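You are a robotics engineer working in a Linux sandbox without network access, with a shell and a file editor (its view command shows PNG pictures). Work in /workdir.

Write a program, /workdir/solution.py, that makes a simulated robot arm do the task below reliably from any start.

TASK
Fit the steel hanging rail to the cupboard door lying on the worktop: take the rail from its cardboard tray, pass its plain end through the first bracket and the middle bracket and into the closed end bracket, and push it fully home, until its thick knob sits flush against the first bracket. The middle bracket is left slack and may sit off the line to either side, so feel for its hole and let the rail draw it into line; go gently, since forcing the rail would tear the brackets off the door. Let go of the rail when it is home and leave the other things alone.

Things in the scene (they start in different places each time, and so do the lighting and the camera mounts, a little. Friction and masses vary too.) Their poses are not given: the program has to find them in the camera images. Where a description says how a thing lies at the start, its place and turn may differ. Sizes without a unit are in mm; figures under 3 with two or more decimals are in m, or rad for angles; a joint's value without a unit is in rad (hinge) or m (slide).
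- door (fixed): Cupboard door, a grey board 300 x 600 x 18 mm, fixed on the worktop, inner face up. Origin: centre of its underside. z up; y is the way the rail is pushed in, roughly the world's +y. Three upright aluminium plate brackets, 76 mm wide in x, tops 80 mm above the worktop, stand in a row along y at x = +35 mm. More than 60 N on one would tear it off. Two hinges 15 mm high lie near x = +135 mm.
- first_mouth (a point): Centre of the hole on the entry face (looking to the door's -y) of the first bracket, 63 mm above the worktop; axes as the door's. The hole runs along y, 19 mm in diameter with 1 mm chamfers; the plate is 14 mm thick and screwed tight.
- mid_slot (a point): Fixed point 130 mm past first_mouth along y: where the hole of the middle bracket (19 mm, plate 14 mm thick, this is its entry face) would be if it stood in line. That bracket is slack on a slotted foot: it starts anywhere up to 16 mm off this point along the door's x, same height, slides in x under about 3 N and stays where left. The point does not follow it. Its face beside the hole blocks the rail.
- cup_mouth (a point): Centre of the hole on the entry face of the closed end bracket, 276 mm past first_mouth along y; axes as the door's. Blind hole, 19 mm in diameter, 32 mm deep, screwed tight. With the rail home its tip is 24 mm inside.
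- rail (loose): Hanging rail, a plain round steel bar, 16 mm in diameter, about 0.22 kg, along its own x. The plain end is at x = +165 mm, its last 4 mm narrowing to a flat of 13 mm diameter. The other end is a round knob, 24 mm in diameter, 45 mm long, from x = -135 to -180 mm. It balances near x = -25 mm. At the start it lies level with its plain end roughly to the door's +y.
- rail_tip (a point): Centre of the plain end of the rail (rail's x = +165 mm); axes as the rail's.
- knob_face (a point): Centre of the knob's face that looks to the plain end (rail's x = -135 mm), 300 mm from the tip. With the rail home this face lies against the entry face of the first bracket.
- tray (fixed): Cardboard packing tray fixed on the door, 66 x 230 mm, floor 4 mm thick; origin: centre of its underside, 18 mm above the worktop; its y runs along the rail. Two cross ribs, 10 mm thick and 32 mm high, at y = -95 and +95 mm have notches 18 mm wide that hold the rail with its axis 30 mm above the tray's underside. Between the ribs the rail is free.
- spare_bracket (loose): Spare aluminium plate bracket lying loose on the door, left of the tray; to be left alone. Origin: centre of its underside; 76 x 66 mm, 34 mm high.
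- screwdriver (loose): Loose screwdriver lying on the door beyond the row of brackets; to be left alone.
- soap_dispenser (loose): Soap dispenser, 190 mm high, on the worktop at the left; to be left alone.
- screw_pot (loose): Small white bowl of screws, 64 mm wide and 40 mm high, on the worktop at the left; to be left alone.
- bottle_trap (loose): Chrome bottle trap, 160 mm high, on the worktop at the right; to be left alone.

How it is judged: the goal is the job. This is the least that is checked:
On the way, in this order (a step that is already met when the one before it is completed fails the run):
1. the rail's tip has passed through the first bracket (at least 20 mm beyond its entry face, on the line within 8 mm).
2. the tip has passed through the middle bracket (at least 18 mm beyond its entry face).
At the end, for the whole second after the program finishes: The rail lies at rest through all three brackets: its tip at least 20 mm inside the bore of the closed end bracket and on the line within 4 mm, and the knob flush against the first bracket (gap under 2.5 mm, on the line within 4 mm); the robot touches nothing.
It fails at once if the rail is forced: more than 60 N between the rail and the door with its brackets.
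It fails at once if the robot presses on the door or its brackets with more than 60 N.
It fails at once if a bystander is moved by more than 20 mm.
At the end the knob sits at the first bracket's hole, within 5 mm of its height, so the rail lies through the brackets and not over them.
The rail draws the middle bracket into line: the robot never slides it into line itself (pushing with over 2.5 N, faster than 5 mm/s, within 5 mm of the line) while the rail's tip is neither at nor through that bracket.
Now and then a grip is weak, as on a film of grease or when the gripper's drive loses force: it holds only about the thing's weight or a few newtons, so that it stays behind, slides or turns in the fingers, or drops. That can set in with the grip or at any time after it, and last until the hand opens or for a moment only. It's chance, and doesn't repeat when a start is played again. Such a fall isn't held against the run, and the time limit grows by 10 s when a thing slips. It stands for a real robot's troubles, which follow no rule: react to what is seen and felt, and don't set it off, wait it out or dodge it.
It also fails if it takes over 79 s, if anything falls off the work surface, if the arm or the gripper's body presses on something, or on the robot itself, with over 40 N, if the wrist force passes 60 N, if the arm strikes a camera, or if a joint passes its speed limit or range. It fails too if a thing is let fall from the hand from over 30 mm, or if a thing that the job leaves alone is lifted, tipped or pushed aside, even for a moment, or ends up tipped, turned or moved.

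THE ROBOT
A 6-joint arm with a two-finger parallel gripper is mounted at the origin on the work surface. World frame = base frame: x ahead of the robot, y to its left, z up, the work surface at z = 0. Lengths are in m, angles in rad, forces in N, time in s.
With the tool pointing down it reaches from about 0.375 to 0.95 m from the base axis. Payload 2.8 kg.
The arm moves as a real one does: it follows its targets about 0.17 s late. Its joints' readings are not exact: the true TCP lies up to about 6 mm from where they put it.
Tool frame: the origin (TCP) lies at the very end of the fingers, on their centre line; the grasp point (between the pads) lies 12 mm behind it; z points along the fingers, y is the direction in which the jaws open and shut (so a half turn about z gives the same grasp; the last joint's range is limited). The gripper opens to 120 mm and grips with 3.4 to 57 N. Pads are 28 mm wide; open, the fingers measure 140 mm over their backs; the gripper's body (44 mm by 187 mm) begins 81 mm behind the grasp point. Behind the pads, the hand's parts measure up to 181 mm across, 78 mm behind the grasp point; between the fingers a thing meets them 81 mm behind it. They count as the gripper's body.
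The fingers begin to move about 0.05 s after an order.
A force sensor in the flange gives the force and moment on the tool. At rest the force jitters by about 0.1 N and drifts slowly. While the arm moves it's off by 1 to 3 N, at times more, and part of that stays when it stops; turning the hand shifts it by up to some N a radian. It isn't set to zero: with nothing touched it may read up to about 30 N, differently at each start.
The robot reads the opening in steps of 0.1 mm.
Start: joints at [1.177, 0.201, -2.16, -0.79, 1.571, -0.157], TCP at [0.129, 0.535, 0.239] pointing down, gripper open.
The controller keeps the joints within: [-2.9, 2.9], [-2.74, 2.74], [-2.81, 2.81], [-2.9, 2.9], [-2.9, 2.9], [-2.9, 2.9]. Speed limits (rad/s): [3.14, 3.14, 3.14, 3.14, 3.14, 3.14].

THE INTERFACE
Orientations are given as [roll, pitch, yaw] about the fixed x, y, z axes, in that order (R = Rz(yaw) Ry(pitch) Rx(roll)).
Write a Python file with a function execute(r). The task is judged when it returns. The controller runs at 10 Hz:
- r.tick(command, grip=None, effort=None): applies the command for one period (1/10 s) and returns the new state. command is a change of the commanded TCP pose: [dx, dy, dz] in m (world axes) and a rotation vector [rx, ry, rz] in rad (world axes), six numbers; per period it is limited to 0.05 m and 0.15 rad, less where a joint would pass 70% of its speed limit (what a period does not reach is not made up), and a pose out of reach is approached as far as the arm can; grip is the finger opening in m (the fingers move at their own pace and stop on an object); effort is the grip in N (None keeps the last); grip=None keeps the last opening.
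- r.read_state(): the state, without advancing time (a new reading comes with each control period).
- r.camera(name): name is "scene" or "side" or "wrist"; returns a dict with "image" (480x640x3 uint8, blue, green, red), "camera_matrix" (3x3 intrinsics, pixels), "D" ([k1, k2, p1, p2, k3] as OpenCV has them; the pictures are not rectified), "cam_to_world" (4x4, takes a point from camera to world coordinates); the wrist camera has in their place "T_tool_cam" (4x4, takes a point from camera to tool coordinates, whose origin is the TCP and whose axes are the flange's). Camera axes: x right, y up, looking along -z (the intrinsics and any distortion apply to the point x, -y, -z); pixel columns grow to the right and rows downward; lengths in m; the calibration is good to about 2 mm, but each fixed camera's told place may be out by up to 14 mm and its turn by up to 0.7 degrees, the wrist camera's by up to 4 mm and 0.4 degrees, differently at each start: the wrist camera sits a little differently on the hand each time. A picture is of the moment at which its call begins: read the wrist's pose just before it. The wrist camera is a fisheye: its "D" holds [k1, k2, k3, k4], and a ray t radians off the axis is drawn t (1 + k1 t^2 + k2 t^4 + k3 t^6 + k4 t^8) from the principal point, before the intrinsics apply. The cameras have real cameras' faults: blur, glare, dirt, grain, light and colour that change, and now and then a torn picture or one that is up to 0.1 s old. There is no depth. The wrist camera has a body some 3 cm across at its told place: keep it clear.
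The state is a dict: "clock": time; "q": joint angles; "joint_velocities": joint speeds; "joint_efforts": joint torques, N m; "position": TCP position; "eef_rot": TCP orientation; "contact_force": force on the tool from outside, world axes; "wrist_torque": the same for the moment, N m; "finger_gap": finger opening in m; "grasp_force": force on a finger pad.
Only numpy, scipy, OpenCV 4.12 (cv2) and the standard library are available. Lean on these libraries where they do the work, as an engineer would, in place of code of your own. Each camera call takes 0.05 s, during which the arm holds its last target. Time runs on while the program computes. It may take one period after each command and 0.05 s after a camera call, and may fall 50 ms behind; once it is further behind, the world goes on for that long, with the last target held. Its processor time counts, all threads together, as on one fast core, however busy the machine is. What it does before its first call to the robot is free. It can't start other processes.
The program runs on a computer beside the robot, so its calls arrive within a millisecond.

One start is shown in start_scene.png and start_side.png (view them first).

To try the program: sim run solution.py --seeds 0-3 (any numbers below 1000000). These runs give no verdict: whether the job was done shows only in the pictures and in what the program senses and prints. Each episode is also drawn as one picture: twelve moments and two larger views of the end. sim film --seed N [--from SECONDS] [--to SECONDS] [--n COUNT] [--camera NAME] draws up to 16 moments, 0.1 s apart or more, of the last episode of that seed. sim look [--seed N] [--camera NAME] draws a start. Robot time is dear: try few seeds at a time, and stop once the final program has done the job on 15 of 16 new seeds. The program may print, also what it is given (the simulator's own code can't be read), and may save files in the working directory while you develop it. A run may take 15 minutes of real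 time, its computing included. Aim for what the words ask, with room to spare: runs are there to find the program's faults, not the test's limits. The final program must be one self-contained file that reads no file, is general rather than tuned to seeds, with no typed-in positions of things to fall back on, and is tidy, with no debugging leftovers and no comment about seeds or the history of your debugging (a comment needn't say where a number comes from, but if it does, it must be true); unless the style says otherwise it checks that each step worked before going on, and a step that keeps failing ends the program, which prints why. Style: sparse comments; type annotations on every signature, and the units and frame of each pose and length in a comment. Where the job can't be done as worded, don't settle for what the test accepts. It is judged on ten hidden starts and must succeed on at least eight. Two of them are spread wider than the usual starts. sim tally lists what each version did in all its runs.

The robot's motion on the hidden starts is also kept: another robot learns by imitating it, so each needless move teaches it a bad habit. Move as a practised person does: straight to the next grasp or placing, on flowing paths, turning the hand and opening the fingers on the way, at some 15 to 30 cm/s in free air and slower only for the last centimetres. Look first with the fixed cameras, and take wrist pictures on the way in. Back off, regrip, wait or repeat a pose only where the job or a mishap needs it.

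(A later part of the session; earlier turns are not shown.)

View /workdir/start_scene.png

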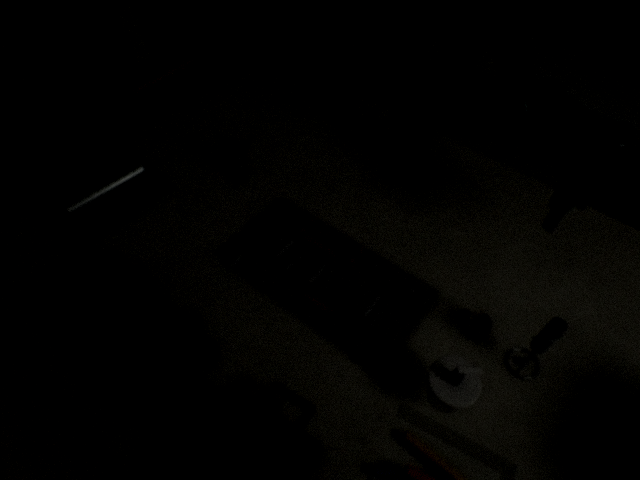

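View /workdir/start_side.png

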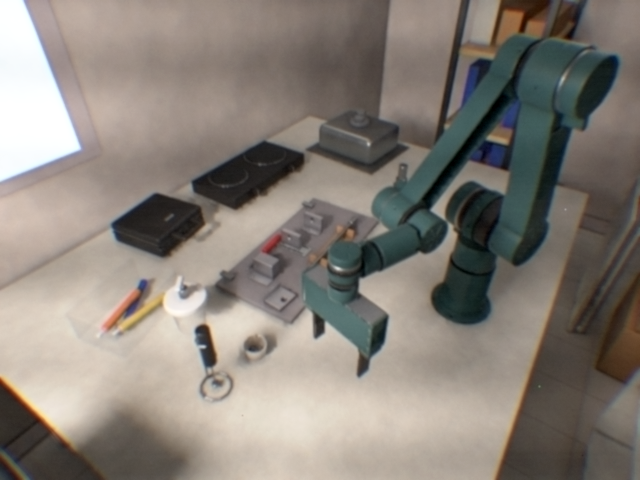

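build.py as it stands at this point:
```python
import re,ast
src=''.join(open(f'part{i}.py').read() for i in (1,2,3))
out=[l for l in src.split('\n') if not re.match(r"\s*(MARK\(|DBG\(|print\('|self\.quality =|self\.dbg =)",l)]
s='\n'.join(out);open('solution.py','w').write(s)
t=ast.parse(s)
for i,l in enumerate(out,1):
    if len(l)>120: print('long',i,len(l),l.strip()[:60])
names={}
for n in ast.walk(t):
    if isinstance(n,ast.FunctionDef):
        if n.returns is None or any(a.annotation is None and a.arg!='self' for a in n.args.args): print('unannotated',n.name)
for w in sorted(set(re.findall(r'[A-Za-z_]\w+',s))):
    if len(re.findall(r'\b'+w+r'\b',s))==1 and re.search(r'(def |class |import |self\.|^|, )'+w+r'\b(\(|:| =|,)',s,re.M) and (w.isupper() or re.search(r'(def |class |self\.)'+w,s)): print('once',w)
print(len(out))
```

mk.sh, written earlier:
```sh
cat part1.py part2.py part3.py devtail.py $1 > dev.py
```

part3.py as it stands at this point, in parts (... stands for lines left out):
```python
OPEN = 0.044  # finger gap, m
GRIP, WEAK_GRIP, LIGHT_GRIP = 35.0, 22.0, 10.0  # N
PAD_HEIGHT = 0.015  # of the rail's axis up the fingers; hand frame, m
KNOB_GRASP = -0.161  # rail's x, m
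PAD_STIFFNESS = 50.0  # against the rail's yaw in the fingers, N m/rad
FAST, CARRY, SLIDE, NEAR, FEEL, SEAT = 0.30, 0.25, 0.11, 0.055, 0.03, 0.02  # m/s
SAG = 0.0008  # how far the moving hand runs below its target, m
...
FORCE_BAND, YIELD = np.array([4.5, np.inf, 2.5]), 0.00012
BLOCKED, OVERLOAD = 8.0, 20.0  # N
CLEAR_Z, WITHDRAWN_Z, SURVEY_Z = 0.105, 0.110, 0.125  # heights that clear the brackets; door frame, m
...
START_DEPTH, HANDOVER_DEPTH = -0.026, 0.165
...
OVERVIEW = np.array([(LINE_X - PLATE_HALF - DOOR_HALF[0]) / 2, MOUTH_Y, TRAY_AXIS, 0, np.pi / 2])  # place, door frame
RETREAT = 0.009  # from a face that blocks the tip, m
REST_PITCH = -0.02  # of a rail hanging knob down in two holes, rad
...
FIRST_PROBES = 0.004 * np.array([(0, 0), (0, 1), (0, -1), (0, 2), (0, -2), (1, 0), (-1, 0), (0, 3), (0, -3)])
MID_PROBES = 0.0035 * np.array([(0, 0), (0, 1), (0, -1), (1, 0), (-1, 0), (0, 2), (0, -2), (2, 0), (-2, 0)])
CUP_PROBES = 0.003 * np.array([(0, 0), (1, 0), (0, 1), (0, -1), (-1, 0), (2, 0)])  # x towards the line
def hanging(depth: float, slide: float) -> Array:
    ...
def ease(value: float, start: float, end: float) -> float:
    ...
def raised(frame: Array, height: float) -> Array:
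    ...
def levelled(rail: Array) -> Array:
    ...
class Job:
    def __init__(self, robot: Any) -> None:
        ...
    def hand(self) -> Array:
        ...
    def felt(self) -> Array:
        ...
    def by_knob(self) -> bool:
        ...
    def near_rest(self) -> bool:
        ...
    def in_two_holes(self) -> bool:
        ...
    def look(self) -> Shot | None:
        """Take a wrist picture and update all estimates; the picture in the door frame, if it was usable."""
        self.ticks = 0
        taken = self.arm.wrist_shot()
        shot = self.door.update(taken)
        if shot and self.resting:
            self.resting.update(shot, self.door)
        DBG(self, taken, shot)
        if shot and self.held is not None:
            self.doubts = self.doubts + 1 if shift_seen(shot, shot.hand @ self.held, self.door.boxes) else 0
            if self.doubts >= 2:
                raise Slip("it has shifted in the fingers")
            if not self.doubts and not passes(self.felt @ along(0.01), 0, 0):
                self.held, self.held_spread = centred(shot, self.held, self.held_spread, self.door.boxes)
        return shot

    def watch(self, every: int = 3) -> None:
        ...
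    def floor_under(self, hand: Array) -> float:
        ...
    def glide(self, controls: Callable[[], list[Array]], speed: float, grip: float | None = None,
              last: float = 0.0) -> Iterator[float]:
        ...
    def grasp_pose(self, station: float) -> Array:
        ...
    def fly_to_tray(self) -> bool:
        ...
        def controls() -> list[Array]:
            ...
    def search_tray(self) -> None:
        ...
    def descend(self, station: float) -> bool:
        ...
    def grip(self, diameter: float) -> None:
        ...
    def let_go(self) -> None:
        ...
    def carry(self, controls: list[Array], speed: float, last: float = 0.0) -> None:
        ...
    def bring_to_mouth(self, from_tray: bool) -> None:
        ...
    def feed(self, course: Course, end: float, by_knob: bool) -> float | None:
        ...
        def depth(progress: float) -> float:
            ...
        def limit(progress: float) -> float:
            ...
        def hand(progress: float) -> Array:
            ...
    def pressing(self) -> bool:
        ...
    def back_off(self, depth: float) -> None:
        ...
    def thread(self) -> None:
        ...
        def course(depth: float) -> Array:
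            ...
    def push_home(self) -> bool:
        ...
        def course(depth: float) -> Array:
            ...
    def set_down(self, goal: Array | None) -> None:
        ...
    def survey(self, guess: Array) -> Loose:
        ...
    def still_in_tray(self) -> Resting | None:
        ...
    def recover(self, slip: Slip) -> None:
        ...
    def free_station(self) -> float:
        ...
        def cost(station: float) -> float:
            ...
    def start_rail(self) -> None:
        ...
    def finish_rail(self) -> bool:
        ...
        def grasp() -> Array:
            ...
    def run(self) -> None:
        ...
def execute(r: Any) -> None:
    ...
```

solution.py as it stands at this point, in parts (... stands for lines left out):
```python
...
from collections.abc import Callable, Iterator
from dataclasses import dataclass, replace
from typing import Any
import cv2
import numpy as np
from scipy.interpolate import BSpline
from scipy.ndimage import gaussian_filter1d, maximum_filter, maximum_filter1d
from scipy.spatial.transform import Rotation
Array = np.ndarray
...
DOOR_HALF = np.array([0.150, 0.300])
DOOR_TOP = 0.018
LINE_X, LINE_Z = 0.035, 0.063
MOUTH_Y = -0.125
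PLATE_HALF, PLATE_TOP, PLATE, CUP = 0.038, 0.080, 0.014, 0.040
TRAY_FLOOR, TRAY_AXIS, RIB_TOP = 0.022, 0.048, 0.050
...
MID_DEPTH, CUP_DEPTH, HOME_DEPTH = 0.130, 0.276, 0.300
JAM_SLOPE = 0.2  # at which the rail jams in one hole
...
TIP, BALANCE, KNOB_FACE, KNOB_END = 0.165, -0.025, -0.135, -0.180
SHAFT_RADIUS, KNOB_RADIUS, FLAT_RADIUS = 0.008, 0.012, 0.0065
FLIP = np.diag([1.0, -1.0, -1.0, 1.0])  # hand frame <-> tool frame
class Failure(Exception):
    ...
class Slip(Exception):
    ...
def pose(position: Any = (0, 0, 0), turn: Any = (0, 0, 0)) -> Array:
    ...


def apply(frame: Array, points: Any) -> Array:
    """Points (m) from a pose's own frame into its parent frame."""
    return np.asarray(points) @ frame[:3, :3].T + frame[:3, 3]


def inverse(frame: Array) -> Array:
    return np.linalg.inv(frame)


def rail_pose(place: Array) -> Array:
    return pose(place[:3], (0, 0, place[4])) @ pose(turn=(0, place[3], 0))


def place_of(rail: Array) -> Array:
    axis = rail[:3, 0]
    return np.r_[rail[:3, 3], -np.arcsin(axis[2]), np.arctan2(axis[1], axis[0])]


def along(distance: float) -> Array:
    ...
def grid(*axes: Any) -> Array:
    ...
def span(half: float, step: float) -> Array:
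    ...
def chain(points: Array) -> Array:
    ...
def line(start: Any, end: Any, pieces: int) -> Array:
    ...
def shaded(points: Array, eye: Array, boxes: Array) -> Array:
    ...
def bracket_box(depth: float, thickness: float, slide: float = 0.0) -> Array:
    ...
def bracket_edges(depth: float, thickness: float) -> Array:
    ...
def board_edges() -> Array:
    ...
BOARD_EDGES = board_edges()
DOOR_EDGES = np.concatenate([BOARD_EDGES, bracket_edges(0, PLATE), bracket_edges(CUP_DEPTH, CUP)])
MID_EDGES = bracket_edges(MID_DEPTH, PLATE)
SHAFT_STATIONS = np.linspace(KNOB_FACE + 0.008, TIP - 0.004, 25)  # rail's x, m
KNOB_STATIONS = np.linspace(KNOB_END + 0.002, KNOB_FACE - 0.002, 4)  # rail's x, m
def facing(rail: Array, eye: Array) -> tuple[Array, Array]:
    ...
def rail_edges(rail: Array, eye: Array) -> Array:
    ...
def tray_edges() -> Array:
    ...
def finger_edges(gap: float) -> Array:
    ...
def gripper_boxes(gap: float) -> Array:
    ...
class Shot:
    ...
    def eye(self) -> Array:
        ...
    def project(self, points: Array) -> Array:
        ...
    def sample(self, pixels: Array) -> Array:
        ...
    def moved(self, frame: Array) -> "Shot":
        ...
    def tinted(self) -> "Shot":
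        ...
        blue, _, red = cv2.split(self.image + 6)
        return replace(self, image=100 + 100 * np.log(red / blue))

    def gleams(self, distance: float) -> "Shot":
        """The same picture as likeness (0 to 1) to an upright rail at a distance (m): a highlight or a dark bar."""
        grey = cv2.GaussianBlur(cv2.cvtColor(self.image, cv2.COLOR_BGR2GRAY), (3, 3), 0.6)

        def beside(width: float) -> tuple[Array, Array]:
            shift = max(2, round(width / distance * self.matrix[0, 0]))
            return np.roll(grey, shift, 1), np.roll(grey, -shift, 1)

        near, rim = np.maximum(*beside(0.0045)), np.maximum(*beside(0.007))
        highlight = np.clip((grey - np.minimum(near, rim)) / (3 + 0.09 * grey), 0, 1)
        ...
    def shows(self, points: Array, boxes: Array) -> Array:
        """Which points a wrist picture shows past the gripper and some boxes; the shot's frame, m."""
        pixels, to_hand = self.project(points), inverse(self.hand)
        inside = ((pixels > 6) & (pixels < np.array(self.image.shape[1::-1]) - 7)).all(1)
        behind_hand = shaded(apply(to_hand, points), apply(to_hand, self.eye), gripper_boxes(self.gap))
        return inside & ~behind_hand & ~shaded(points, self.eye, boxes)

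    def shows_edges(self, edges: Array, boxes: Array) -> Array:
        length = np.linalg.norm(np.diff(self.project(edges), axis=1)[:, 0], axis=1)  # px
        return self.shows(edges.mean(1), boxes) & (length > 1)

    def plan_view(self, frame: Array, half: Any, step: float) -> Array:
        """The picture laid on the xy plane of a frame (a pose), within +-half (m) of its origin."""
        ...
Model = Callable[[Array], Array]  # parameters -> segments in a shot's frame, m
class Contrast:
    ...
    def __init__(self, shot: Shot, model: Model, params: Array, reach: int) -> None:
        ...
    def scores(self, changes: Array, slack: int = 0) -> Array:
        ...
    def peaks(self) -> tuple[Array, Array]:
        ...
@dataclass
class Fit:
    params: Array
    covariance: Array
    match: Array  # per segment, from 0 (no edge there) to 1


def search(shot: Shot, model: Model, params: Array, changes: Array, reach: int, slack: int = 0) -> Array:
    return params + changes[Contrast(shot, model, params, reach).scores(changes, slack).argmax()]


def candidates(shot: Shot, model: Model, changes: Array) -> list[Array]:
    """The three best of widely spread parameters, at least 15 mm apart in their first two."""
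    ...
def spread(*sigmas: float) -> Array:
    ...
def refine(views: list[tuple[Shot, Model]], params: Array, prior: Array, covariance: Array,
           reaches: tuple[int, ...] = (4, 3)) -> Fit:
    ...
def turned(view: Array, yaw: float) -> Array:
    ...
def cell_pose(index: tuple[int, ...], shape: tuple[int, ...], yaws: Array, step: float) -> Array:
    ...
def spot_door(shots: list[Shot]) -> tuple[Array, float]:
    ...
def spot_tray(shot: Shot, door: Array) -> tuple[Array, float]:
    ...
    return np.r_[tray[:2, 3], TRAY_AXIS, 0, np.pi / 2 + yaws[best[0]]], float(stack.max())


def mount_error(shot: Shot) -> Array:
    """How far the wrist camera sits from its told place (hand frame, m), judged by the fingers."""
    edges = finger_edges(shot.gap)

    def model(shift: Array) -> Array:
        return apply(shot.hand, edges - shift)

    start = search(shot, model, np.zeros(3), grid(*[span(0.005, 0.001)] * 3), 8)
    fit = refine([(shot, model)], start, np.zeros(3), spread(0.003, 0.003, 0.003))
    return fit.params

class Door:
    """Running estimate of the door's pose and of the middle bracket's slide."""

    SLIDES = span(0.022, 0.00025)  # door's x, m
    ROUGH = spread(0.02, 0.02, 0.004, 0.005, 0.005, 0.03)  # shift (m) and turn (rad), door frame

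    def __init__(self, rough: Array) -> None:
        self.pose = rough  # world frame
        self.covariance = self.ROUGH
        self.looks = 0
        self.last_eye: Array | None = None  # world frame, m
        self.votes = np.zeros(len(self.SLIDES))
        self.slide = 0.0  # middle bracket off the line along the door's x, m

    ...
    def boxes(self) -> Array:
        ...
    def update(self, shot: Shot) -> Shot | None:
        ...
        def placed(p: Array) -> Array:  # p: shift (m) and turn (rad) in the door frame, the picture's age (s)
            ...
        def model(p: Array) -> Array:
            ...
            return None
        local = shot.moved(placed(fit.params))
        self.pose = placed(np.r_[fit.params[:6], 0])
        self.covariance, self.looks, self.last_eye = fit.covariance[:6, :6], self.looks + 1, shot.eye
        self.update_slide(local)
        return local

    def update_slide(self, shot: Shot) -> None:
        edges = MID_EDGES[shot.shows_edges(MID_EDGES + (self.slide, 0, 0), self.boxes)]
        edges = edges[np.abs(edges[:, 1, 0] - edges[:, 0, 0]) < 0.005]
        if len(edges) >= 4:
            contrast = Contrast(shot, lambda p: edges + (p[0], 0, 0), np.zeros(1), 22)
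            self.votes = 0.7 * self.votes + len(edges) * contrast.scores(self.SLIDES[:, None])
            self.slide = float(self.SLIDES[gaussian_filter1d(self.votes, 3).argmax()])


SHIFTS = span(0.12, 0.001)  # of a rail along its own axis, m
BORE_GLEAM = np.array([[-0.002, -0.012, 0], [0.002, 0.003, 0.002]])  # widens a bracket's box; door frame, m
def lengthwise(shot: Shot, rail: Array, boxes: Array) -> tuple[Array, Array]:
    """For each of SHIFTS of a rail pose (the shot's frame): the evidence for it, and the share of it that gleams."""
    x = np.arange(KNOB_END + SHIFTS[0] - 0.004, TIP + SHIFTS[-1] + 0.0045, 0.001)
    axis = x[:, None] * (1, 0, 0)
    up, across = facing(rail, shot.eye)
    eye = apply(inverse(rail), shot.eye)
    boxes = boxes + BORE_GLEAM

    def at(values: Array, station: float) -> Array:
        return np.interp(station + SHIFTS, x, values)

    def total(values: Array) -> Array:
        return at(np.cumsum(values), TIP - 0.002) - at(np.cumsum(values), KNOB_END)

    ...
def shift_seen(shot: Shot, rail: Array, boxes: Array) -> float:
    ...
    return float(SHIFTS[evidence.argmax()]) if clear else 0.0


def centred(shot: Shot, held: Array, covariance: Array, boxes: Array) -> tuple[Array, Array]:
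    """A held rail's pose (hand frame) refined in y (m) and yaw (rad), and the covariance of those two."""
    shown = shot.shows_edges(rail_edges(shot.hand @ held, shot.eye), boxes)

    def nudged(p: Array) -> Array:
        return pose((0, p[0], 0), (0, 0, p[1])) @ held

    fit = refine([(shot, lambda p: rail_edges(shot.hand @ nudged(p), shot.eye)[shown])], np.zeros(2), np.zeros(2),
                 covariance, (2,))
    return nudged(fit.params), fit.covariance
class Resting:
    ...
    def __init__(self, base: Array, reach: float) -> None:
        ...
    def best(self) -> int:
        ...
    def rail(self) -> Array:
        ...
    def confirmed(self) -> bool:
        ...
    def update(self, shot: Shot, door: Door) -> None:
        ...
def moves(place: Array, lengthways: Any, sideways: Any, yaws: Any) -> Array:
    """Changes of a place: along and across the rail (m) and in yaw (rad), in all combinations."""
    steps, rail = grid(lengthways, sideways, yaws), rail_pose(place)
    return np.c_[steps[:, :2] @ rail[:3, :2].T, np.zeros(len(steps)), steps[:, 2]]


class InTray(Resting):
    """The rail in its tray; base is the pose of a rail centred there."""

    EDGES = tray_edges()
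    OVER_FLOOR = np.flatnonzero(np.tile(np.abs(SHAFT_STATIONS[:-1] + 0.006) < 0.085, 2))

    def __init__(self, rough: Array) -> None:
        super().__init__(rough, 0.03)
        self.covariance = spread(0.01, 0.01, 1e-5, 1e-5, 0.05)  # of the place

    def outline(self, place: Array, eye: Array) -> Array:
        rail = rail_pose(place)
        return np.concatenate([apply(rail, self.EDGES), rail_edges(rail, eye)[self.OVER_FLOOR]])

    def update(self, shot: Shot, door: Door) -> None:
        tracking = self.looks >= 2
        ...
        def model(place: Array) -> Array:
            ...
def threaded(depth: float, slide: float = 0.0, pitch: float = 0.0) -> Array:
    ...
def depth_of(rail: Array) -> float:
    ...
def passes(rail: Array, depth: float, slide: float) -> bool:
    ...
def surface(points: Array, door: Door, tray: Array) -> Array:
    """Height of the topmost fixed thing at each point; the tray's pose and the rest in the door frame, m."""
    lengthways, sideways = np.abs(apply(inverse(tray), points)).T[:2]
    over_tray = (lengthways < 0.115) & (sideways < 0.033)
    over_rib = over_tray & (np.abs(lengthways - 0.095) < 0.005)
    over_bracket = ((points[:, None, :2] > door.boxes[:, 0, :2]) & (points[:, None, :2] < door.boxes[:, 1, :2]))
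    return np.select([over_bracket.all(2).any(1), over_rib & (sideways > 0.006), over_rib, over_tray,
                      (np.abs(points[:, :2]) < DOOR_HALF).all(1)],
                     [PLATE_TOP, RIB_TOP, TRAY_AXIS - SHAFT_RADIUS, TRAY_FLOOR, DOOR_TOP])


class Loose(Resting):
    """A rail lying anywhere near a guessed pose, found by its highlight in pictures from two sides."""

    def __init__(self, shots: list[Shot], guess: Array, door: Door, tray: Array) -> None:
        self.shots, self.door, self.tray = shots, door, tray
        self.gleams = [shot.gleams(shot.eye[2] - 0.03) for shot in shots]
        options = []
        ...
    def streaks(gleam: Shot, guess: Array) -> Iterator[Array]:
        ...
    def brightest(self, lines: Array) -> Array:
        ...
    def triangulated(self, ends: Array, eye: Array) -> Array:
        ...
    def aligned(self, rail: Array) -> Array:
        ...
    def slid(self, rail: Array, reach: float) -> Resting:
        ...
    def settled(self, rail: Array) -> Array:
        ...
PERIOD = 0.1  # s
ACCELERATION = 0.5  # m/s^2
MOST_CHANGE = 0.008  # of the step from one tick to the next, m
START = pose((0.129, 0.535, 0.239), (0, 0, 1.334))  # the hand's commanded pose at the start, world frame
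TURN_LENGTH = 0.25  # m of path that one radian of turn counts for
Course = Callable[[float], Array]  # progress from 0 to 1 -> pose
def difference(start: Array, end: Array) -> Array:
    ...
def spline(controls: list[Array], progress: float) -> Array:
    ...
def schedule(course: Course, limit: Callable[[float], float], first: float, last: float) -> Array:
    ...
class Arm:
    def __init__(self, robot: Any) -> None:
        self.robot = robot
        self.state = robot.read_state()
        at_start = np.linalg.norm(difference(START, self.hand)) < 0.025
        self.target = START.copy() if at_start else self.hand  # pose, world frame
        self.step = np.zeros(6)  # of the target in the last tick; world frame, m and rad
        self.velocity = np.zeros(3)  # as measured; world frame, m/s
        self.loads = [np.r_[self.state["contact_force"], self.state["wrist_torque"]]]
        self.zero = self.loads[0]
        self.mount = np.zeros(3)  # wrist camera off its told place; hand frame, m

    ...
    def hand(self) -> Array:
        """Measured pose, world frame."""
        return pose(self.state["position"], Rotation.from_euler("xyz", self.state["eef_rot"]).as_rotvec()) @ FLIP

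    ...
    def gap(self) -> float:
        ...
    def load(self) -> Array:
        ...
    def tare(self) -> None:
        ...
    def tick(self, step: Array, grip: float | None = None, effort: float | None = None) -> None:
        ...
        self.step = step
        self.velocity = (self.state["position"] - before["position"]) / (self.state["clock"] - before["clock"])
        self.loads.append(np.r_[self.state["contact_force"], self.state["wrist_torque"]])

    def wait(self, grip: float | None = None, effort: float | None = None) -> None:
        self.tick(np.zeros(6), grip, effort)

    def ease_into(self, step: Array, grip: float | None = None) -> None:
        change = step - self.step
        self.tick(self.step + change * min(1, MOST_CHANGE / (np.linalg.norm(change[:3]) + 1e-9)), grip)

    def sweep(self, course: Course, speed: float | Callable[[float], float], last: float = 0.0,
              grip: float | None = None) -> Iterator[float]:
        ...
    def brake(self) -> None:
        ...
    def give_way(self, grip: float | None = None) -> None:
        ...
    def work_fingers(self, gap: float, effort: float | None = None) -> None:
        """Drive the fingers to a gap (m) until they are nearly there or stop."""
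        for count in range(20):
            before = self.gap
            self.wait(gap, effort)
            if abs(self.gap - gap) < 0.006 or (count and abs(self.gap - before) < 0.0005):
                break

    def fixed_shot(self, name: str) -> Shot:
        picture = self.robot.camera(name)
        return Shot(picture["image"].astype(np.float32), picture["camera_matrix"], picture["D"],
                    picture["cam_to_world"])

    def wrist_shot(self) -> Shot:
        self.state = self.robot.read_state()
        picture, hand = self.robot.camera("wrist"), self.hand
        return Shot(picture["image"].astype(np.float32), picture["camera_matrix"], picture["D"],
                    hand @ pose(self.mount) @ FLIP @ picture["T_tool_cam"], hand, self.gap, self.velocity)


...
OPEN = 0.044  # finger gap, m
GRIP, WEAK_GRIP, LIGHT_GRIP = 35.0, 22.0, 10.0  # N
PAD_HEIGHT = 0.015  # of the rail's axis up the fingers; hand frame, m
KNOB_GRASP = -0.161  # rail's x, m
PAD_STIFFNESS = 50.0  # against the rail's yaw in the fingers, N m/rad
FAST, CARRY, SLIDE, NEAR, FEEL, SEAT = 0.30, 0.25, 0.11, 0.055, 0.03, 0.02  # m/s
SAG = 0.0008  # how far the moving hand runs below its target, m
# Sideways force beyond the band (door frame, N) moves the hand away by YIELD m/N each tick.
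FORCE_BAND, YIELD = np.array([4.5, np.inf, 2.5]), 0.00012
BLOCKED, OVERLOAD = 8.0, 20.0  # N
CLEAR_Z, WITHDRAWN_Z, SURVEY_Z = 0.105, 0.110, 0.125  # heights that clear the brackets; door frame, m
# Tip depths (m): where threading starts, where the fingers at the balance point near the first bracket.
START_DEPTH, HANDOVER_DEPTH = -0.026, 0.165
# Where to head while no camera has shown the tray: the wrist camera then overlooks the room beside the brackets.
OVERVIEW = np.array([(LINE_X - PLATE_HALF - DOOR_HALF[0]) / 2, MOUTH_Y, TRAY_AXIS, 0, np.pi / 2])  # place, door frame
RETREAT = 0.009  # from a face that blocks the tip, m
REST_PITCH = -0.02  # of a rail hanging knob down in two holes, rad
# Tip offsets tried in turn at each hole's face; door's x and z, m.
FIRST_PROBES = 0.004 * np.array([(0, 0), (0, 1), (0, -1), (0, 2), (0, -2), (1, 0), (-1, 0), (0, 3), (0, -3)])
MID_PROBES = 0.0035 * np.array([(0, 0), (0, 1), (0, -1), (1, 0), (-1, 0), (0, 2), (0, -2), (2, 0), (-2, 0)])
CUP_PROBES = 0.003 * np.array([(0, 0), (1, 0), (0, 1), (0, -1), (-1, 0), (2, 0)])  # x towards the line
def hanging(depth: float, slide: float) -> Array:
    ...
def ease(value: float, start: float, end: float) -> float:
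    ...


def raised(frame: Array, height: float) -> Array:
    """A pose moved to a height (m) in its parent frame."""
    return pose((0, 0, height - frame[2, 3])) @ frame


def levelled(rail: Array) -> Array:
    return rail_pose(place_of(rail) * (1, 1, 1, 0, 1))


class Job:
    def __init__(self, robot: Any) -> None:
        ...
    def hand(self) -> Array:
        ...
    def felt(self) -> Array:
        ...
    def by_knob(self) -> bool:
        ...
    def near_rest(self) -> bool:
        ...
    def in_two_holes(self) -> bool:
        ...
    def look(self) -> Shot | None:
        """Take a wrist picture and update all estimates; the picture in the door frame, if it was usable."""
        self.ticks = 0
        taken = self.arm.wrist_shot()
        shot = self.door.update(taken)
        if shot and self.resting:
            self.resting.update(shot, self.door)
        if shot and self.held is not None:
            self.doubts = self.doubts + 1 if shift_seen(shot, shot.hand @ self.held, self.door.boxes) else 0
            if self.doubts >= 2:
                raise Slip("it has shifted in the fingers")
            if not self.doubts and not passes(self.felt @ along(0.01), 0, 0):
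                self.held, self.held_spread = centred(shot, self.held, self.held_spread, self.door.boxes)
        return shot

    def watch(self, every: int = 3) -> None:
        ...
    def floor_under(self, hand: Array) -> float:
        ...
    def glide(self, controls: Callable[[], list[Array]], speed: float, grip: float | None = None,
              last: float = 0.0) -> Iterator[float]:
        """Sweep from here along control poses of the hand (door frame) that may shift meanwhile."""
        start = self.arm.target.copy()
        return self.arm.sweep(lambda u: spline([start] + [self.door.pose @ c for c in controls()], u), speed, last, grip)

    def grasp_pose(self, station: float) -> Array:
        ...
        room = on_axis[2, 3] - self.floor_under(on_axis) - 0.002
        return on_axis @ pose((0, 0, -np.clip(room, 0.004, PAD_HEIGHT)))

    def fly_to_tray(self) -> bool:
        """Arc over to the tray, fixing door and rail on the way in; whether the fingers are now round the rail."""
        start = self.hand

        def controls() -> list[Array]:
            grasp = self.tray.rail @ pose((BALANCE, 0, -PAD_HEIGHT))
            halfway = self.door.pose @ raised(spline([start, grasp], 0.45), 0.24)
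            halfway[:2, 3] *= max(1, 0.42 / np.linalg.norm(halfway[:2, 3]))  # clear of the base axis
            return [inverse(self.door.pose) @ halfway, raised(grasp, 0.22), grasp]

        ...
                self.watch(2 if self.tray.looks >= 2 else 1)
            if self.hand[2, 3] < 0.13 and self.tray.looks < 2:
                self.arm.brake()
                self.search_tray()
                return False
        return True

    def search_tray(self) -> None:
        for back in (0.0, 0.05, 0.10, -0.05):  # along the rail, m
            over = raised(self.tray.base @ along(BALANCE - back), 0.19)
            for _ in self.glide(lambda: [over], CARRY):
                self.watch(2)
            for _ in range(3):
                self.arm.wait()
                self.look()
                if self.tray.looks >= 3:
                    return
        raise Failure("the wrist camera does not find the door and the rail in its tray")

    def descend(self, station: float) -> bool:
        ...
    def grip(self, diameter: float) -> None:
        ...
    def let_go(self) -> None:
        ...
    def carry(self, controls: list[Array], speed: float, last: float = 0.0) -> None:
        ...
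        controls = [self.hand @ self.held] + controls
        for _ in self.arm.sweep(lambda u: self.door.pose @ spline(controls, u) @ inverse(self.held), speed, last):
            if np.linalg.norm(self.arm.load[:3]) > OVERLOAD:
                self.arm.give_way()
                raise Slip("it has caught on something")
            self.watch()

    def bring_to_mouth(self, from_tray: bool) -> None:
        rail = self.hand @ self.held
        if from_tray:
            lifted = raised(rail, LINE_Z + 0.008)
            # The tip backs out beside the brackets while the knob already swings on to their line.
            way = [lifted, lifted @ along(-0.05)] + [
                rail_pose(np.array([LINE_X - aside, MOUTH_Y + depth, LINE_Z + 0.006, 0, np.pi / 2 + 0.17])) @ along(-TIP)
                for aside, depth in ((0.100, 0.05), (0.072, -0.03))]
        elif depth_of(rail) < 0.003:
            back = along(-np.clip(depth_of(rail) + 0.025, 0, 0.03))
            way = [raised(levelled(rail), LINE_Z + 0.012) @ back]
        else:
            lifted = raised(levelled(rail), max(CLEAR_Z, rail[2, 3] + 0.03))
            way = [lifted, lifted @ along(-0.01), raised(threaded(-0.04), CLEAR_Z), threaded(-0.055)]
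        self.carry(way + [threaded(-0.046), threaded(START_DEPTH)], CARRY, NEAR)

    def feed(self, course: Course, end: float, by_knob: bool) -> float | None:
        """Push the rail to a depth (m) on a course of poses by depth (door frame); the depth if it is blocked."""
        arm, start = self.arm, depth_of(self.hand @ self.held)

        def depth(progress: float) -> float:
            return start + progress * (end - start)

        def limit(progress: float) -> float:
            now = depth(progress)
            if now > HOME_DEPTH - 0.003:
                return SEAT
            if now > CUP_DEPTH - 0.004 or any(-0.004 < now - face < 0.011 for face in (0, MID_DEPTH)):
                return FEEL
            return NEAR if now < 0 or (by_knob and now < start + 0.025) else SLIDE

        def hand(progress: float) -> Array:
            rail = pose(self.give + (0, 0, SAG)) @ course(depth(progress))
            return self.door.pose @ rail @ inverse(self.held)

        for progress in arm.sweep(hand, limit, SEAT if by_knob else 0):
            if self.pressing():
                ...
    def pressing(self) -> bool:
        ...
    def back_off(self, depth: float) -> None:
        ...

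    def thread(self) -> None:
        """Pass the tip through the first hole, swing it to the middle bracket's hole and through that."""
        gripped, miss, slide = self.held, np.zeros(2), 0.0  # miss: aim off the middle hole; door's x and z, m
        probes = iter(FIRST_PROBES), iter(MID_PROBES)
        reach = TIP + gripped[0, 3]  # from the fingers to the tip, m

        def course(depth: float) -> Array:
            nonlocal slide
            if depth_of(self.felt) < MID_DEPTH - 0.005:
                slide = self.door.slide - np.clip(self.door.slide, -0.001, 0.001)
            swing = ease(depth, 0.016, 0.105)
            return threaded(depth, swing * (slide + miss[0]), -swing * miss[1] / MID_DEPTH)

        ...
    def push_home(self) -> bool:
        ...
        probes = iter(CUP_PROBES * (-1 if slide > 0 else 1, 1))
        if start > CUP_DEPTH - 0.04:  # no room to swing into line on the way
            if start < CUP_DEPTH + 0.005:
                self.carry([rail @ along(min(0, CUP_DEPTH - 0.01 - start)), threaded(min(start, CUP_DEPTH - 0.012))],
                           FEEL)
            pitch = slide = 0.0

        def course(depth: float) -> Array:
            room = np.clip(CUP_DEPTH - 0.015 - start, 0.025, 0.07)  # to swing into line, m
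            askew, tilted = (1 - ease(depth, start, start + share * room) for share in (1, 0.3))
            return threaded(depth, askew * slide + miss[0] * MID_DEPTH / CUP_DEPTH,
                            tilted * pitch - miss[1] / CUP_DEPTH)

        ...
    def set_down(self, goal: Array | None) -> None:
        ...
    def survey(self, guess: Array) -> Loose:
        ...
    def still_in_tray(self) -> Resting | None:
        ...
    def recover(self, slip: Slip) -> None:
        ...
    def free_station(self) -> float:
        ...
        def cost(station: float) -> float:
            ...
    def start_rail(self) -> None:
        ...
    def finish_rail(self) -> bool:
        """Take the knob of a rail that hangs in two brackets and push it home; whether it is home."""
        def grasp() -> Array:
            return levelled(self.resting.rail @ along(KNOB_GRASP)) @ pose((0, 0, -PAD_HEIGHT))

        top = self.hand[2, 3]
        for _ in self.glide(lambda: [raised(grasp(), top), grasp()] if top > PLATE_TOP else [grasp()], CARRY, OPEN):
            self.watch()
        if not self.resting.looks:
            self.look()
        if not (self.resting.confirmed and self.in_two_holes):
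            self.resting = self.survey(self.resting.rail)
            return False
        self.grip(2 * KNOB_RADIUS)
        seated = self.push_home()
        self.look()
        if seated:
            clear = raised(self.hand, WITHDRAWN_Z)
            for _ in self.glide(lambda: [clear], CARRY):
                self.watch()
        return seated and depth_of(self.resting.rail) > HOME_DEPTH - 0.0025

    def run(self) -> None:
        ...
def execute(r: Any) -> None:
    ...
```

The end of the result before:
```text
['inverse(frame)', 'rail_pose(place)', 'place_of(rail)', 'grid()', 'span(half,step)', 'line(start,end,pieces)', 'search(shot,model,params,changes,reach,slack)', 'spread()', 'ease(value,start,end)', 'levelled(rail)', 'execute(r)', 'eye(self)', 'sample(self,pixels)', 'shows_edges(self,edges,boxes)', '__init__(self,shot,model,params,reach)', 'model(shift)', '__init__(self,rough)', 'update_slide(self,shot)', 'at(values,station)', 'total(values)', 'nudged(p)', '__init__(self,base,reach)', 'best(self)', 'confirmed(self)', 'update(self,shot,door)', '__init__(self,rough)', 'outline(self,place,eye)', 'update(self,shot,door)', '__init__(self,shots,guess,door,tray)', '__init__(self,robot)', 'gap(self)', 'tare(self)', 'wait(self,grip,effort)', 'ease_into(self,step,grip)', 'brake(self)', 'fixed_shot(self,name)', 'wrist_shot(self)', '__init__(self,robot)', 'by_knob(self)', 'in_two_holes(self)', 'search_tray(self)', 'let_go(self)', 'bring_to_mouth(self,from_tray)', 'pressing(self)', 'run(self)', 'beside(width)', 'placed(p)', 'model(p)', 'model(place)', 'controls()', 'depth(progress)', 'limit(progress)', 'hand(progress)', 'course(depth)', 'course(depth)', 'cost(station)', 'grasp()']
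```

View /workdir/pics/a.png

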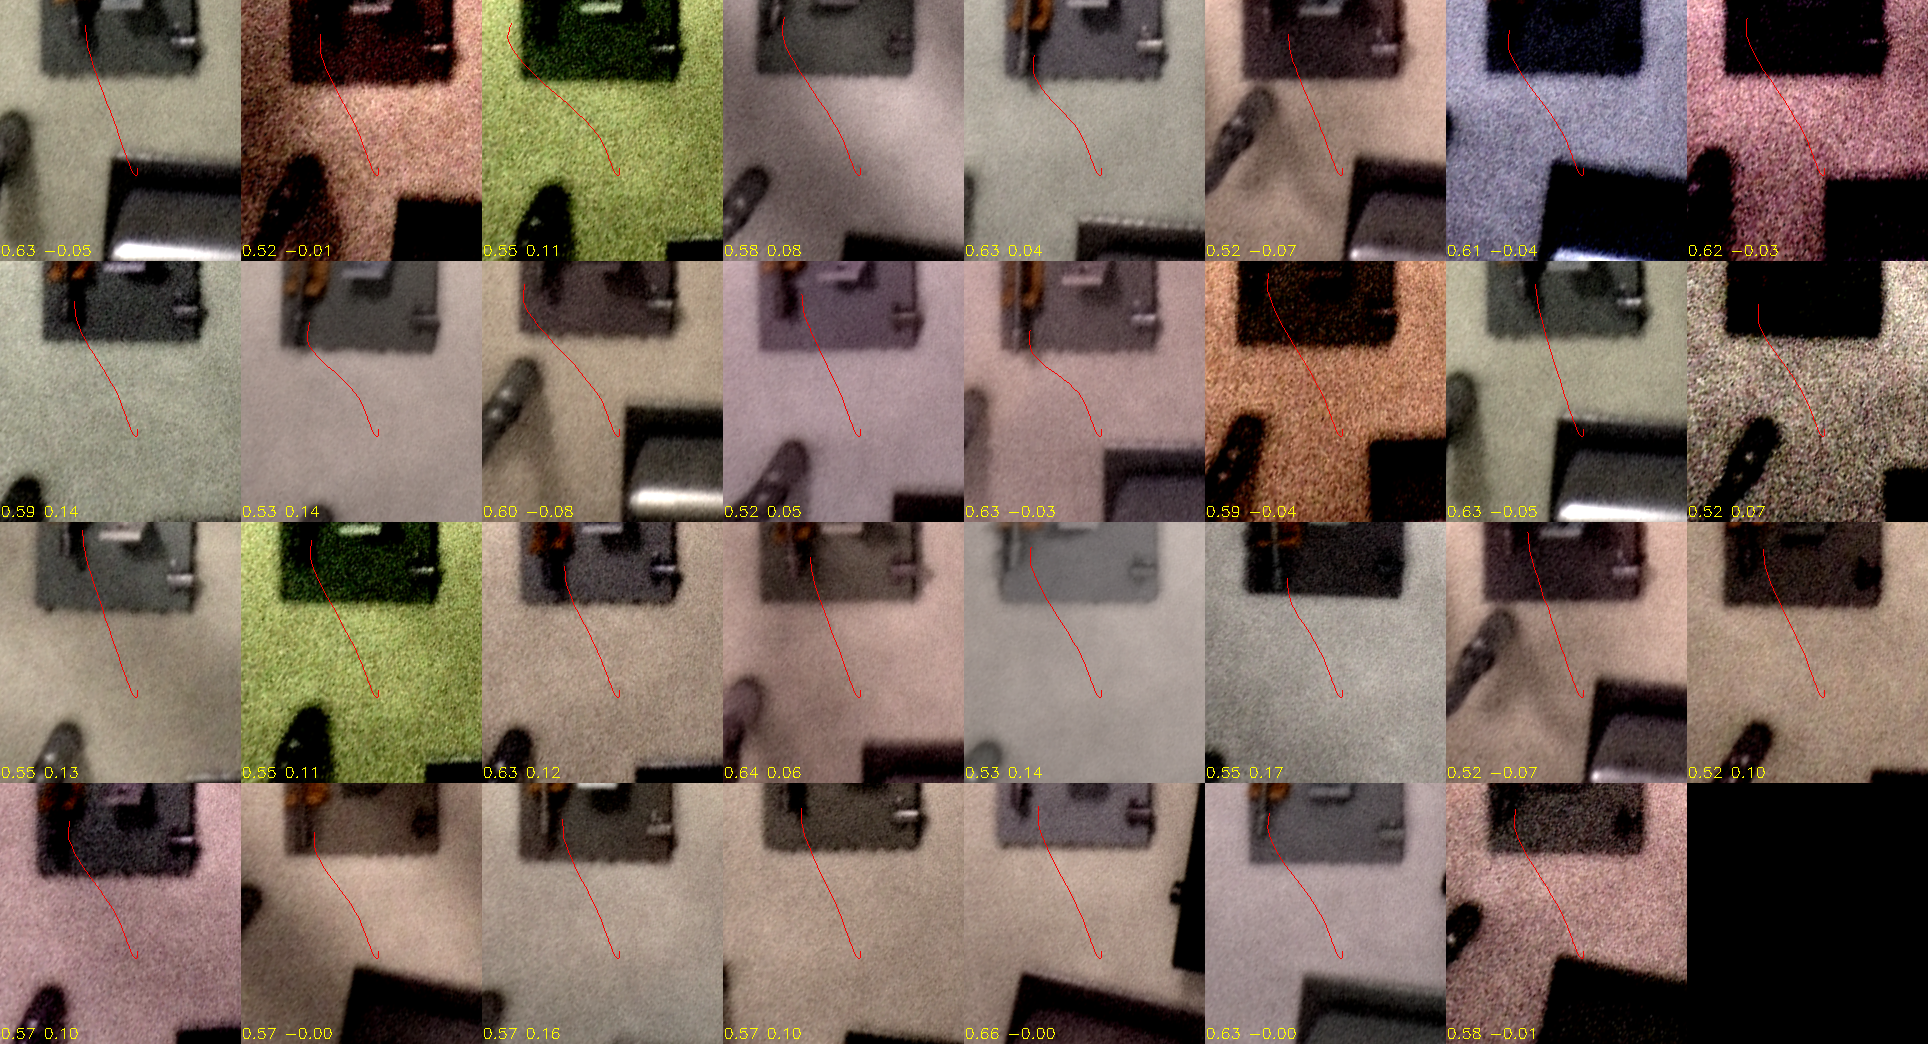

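```bash
cd /workdir; export OMP_NUM_THREADS=1; sim film --seed 28 --from 7.0 --to 8.2 --n 4 --camera scene; python3 show.py 10500 6.3 8.6 | cut -c1-190 | grep -v look; ls -t pics | head -2
```

```text
picture: /workdir/pics/part_3_28.png
6.36 tip [-112.4  125.9    9.4] hand [-84.9 -64.4  -6.3] tgt [ -76.6 -101.5   -9.6] pitch [5.7 2.6] F [-0.2  1.5 -2.0] M [15.0 19.1  4.7] gap 15.3 35.0
6.51 tip [-106.2   93.9    8.6] hand [-76.9 -96.1  -6.6] tgt [ -69.7 -125.7   -9.9] pitch [8.0 3.5] F [-0.9  1.1 -0.6] M [12.8 23.2  4.7] gap 15.3 35.0
6.61 tip [-102.9   75.7    8.0] hand [ -72.3 -114.1   -7.8] tgt [ -62.8 -150.0  -10.1] pitch [5.2 3.2] F [-0.2  2.1 -0.6] M [23.5 23.6  3.0] gap 15.3 35.0
6.71 tip [-97.3  52.5   7.9] hand [ -65.9 -137.1   -7.8] tgt [ -55.3 -174.0  -10.2] pitch [5.6 3.0] F [ 2.1  1.3 -0.8] M [16.9 21.7  3.6] gap 15.3 35.0
6.86 tip [-89.0  21.1   7.3] hand [ -57.1 -168.5   -7.9] tgt [ -47.1 -195.2  -10.5] pitch [8.0 3.9] F [-0.2  0.0 -1.5] M [ 7.5 28.5  4.5] gap 15.3 35.0
6.96 tip [-82.8   5.1   6.8] hand [ -51.1 -184.5   -9.0] tgt [ -38.3 -211.3  -11.0] pitch [5.1 3.4] F [-0.1  1.8 -1.5] M [20.3 19.8  4.8] gap 15.3 35.0
7.06 tip [-73.0 -12.5   6.7] hand [ -43.3 -202.4   -8.9] tgt [ -29.1 -222.3  -12.0] pitch [5.9 3.1] F [ 1.4  0.5 -1.4] M [11.5 20.3  1.4] gap 15.3 35.0
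7.21 tip [-57.8 -30.0   6.2] hand [ -32.8 -220.6   -9.3] tgt [ -19.5 -229.5  -12.8] pitch [6.6 3.7] F [-0.5  1.0 -0.1] M [11.5 19.1  3.9] gap 15.3 35.0
7.31 tip [-45.1 -35.5   5.0] hand [ -25.3 -226.7  -10.9] tgt [ -10.5 -232.0  -14.4] pitch [4.8 3.3] F [-0.3  1.4 -1.1] M [15.0 13.7  4.1] gap 15.3 35.0
7.41 tip [-30.9 -41.4   3.6] hand [ -18.2 -233.1  -12.2] tgt [  -4.3 -230.5  -15.5] pitch [4.9 3.0] F [-0.2 -0.2 -2.5] M [6.9 8.8 3.6] gap 15.3 35.0
7.56 tip [-15.1 -44.3   1.2] hand [ -10.2 -236.5  -14.8] tgt [  -0.9 -225.8  -16.3] pitch [4.3 2.9] F [-0.2 -0.4 -0.7] M [6.6 8.3 3.8] gap 15.3 35.0
7.66 tip [ -7.9 -39.7   0.3] hand [  -5.8 -231.9  -15.8] tgt [   0.0 -218.5  -16.4] pitch [3.7 2.8] F [ 0.2 -0.3 -1.0] M [7.3 5.5 3.0] gap 15.3 35.0
== thread
7.76 tip [ -2.4 -32.8   0.2] hand [  -1.5 -225.0  -15.9] tgt [   0.0 -212.9  -16.0] pitch [3.4 2.7] F [ 1.1 -0.9 -1.1] M [12.9  7.0  2.0] gap 15.3 35.0
7.91 tip [ -1.1 -22.8  -4.1] hand [  -1.2 -214.9  -21.3] tgt [   0.0 -207.5  -16.3] pitch [-2.3  2.5] F [ 1.1 -0.1 -1.9] M [13.7  8.9  2.0] gap 15.3 35.0
8.01 tip [ -1.8 -17.8  -4.8] hand [  -2.1 -209.9  -22.2] tgt [   0.0 -201.8  -15.9] pitch [-2.8  2.5] F [-0.6 -0.6 -1.6] M [ 9.9 10.9  2.5] gap 15.3 35.0
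8.16 tip [  1.0 -11.0  -1.4] hand [   0.6 -203.1  -17.7] tgt [   0.4 -196.2  -15.8] pitch [2.1 2.6] F [ 0.2  0.3 -1.4] M [10.2  6.5  3.0] gap 15.3 35.0
8.26 tip [ 0.5 -7.3 -0.9] hand [   0.1 -199.4  -17.2] tgt [   0.2 -193.1  -15.7] pitch [2.6 2.6] F [ 0.2  0.3 -1.0] M [ 8.8 10.4  2.8] gap 15.3 35.0
8.41 tip [ 0.5 -2.2 -0.0] hand [   0.1 -194.4  -16.2] tgt [   0.1 -190.1  -15.5] pitch [2.9 2.8] F [ 0.6  0.3 -2.0] M [11.3 10.2  3.3] gap 15.3 35.0
8.51 tip [ 0.4 -0.1  0.1] hand [  -0.0 -192.3  -16.0] tgt [   0.0 -187.1  -15.5] pitch [3.5 2.7] F [-0.0 -0.8 -1.8] M [ 9.8 10.5  0.6] gap 15.3 35.0
part_3_28.png
a.png
```

View /workdir/pics/part_3_28.png

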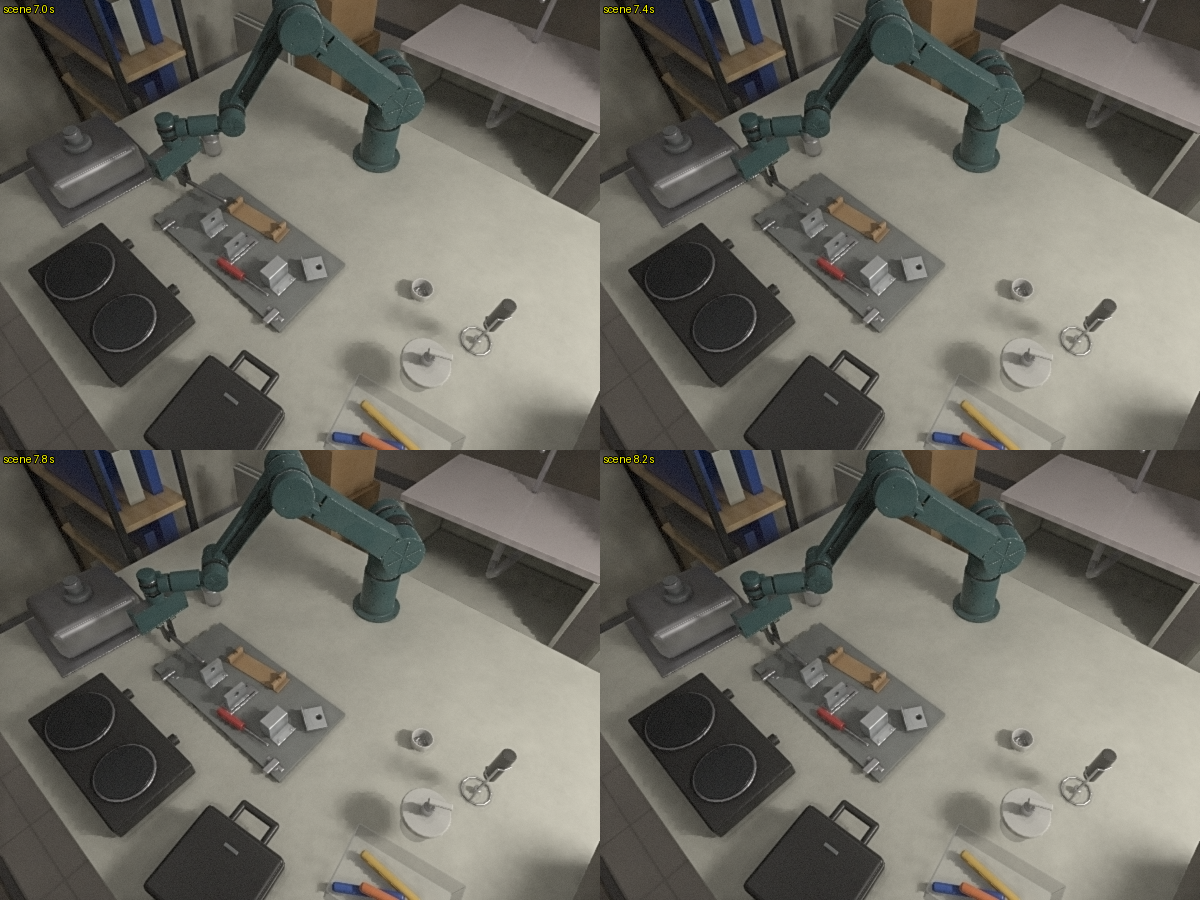

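```bash
cd /workdir; python3 - <<'E'
import re
def doc(s,sig,text,nth=0):
    i=-1
    for _ in range(nth+1): i=s.index(sig,i+1)
    ls=s.rfind('\n',0,i)+1;ind=' '*(i-ls+4);e=s.index(':\n',i)+2
    return s[:e]+ind+'"""'+text+'"""\n'+s[e:]
def tail(s,sig,text,nth=0):
    i=-1
    for _ in range(nth+1): i=s.index(sig,i+1)
    e=s.index(':\n',i)+1
    return s[:e]+'  # '+text+s[e:]
s=open('part1.py').read()
for a,b in [("def inverse(","The parent frame's pose in a pose's own frame."),
 ("def rail_pose(","Pose from a place (m, rad), in the same frame."),
 ("def place_of(","Place (m, rad) of a rail pose, in the same frame."),
 ("def line(","Segments from one point to another; both in one frame, m."),
 ("def search(","The parameters after the best of some changes; reach and slack in px."),
 ("def shows_edges(","Which segments the picture shows; the shot's frame, m."),
 ("def update_slide(","Vote on the middle bracket's slide with a picture in the door frame."),
 ("def outline(","Edges of tray and rail at a place, seen from the eye; door frame, m."),
 ]: s=doc(s,a,b)
s=doc(s,"def eye(","The camera's position; the shot's frame, m.")
s=tail(s,"def beside(","width in m")
s=tail(s,"def model(shift","hand frame to world frame, m")
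s=tail(s,"def at(values","station: rail's x, m")
s=tail(s,"def nudged(","pose, hand frame")
s=s.replace('''found by its highlight in pictures from two sides."""''','''found by its highlight in pictures from two sides (door frame)."""''')
s=s.replace('''base is the pose of a rail centred there."""''','''base is the pose (door frame) of a rail centred there."""''')
s=s.replace('''    def __init__(self, rough: Array) -> None:
        self.pose = rough  # world frame''','''    def __init__(self, rough: Array) -> None:
        self.pose = rough  # world frame''')
open('part1.py','w').write(s)
s=open('part2.py').read()
s=doc(s,"def gap(","Finger opening, m.")
s=doc(s,"def ease_into(","Tick towards a step (world frame, m and rad) without a jerk; grip is a finger gap, m.")
s=doc(s,"def fixed_shot(","A fixed camera's picture, world frame.")
s=doc(s,"def wrist_shot(","The wrist camera's picture, world frame.")
open('part2.py','w').write(s)
s=open('part3.py').read()
s=doc(s,"def levelled(","A rail pose (door frame) without its pitch.")
s=doc(s,"def search_tray(","Look down from several poses (door frame) until the wrist camera has fixed the tray.")
s=doc(s,"def bring_to_mouth(","Carry the rail on to the line of the holes, its tip just short of the first; door frame, m.")
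s=tail(s,"def controls(","hand poses, door frame")
s=tail(s,"def depth(progress","of the tip, m")
s=tail(s,"def limit(progress","m/s")
s=tail(s,"def hand(progress","pose, world frame")
s=tail(s,"def course(depth","tip depth (m) -> rail pose, door frame")
s=tail(s,"def course(depth","tip depth (m) -> rail pose, door frame",1)
s=tail(s,"def grasp()","hand pose, door frame")
s=s.replace("""        return self.arm.sweep(lambda u: spline([start] + [self.door.pose @ c for c in controls()], u), speed, last, grip)""","""        return self.arm.sweep(lambda u: spline([start] + [self.door.pose @ c for c in controls()], u),
                              speed, last, grip)""")
s=s.replace("""            way = [lifted, lifted @ along(-0.05)] + [
                rail_pose(np.array([LINE_X - aside, MOUTH_Y + depth, LINE_Z + 0.006, 0, np.pi / 2 + 0.17])) @ along(-TIP)
                for aside, depth in ((0.100, 0.05), (0.072, -0.03))]""","""            tips = [pose((LINE_X - aside, MOUTH_Y + depth, LINE_Z + 0.006), (0, 0, np.pi / 2 + 0.17))
                    for aside, depth in ((0.100, 0.05), (0.072, -0.022))]
            way = [lifted, lifted @ along(-0.05)] + [tip @ along(-TIP) for tip in tips]""")
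s=s.replace("threaded(-0.046), threaded(START_DEPTH)","threaded(-0.036), threaded(START_DEPTH)").replace("-0.026, 0.165","-0.019, 0.165")
s=s.replace("raised(threaded(-0.04), CLEAR_Z), threaded(-0.055)]","raised(threaded(-0.035), CLEAR_Z), threaded(-0.045)]")
s=s.replace("""        taken = self.arm.wrist_shot()
        shot = self.door.update(taken)
""","""        shot = self.door.update(self.arm.wrist_shot())
""").replace("DBG(self, taken, shot)","DBG(self, self.arm.taken, shot)")
open('part3.py','w').write(s)
s=open('devtail.py').read()
s+='''
_ws = Arm.wrist_shot
def _wrist(self):
    self.taken = _ws(self); return self.taken
Arm.wrist_shot = _wrist
'''
open('devtail.py','w').write(s)
E
python3 build.py; sh mk.sh; sed -n '/def descend/,$p' solution.py | sed -n '/def run/,$p'; grep -n "print\|seed\|DBG\|MARK" solution.py; sim run solution.py --seeds 100-103
```

```text
once execute
1359
    def run(self) -> None:
        in_place = self.fly_to_tray()
        for _ in range(10):
            rail = self.resting.rail
            try:
                if self.in_two_holes:
                    if self.finish_rail():
                        return
                elif in_place or self.descend(self.free_station()):
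                    in_place = False
                    self.start_rail()
                else:
                    self.resting = self.survey(rail)
            except Slip as slip:
                self.recover(slip)
        raise Failure("the rail is not home after repeated tries")


def execute(r: Any) -> None:
    try:
        Job(r).run()
    except Failure as failure:
        print(f"Stopped: {failure}")
1271:        print(f"Taking the rail again: {slip}")
1358:        print(f"Stopped: {failure}")
seed 100: ran (17.82 s, 0.07 s of it while the program computed)
  peaks (forces smoothed over 0.04 s; joint_speed as a share of its limit): {'wrist_N': 9.02, 'joint_speed': 0.28}
seed 101: ran (20.07 s, 0.07 s of it while the program computed)
  peaks (forces smoothed over 0.04 s; joint_speed as a share of its limit): {'wrist_N': 9.93, 'joint_speed': 0.29}
  printed:
    Taking the rail again: the grip has gone weak
seed 102: ran (18.62 s, 0.07 s of it while the program computed)
  peaks (forces smoothed over 0.04 s; joint_speed as a share of its limit): {'wrist_N': 11.09, 'joint_speed': 0.3}
seed 103: ran (18.47 s, 0.07 s of it while the program computed)
  peaks (forces smoothed over 0.04 s; joint_speed as a share of its limit): {'wrist_N': 8.94, 'joint_speed': 0.27}
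seed 100 drawn, picture: /workdir/pics/film_66_100.png
seed 101 drawn, picture: /workdir/pics/film_66_101.png
seed 102 drawn, picture: /workdir/pics/film_66_102.png
seed 103 drawn, picture: /workdir/pics/film_66_103.png
4 run
```

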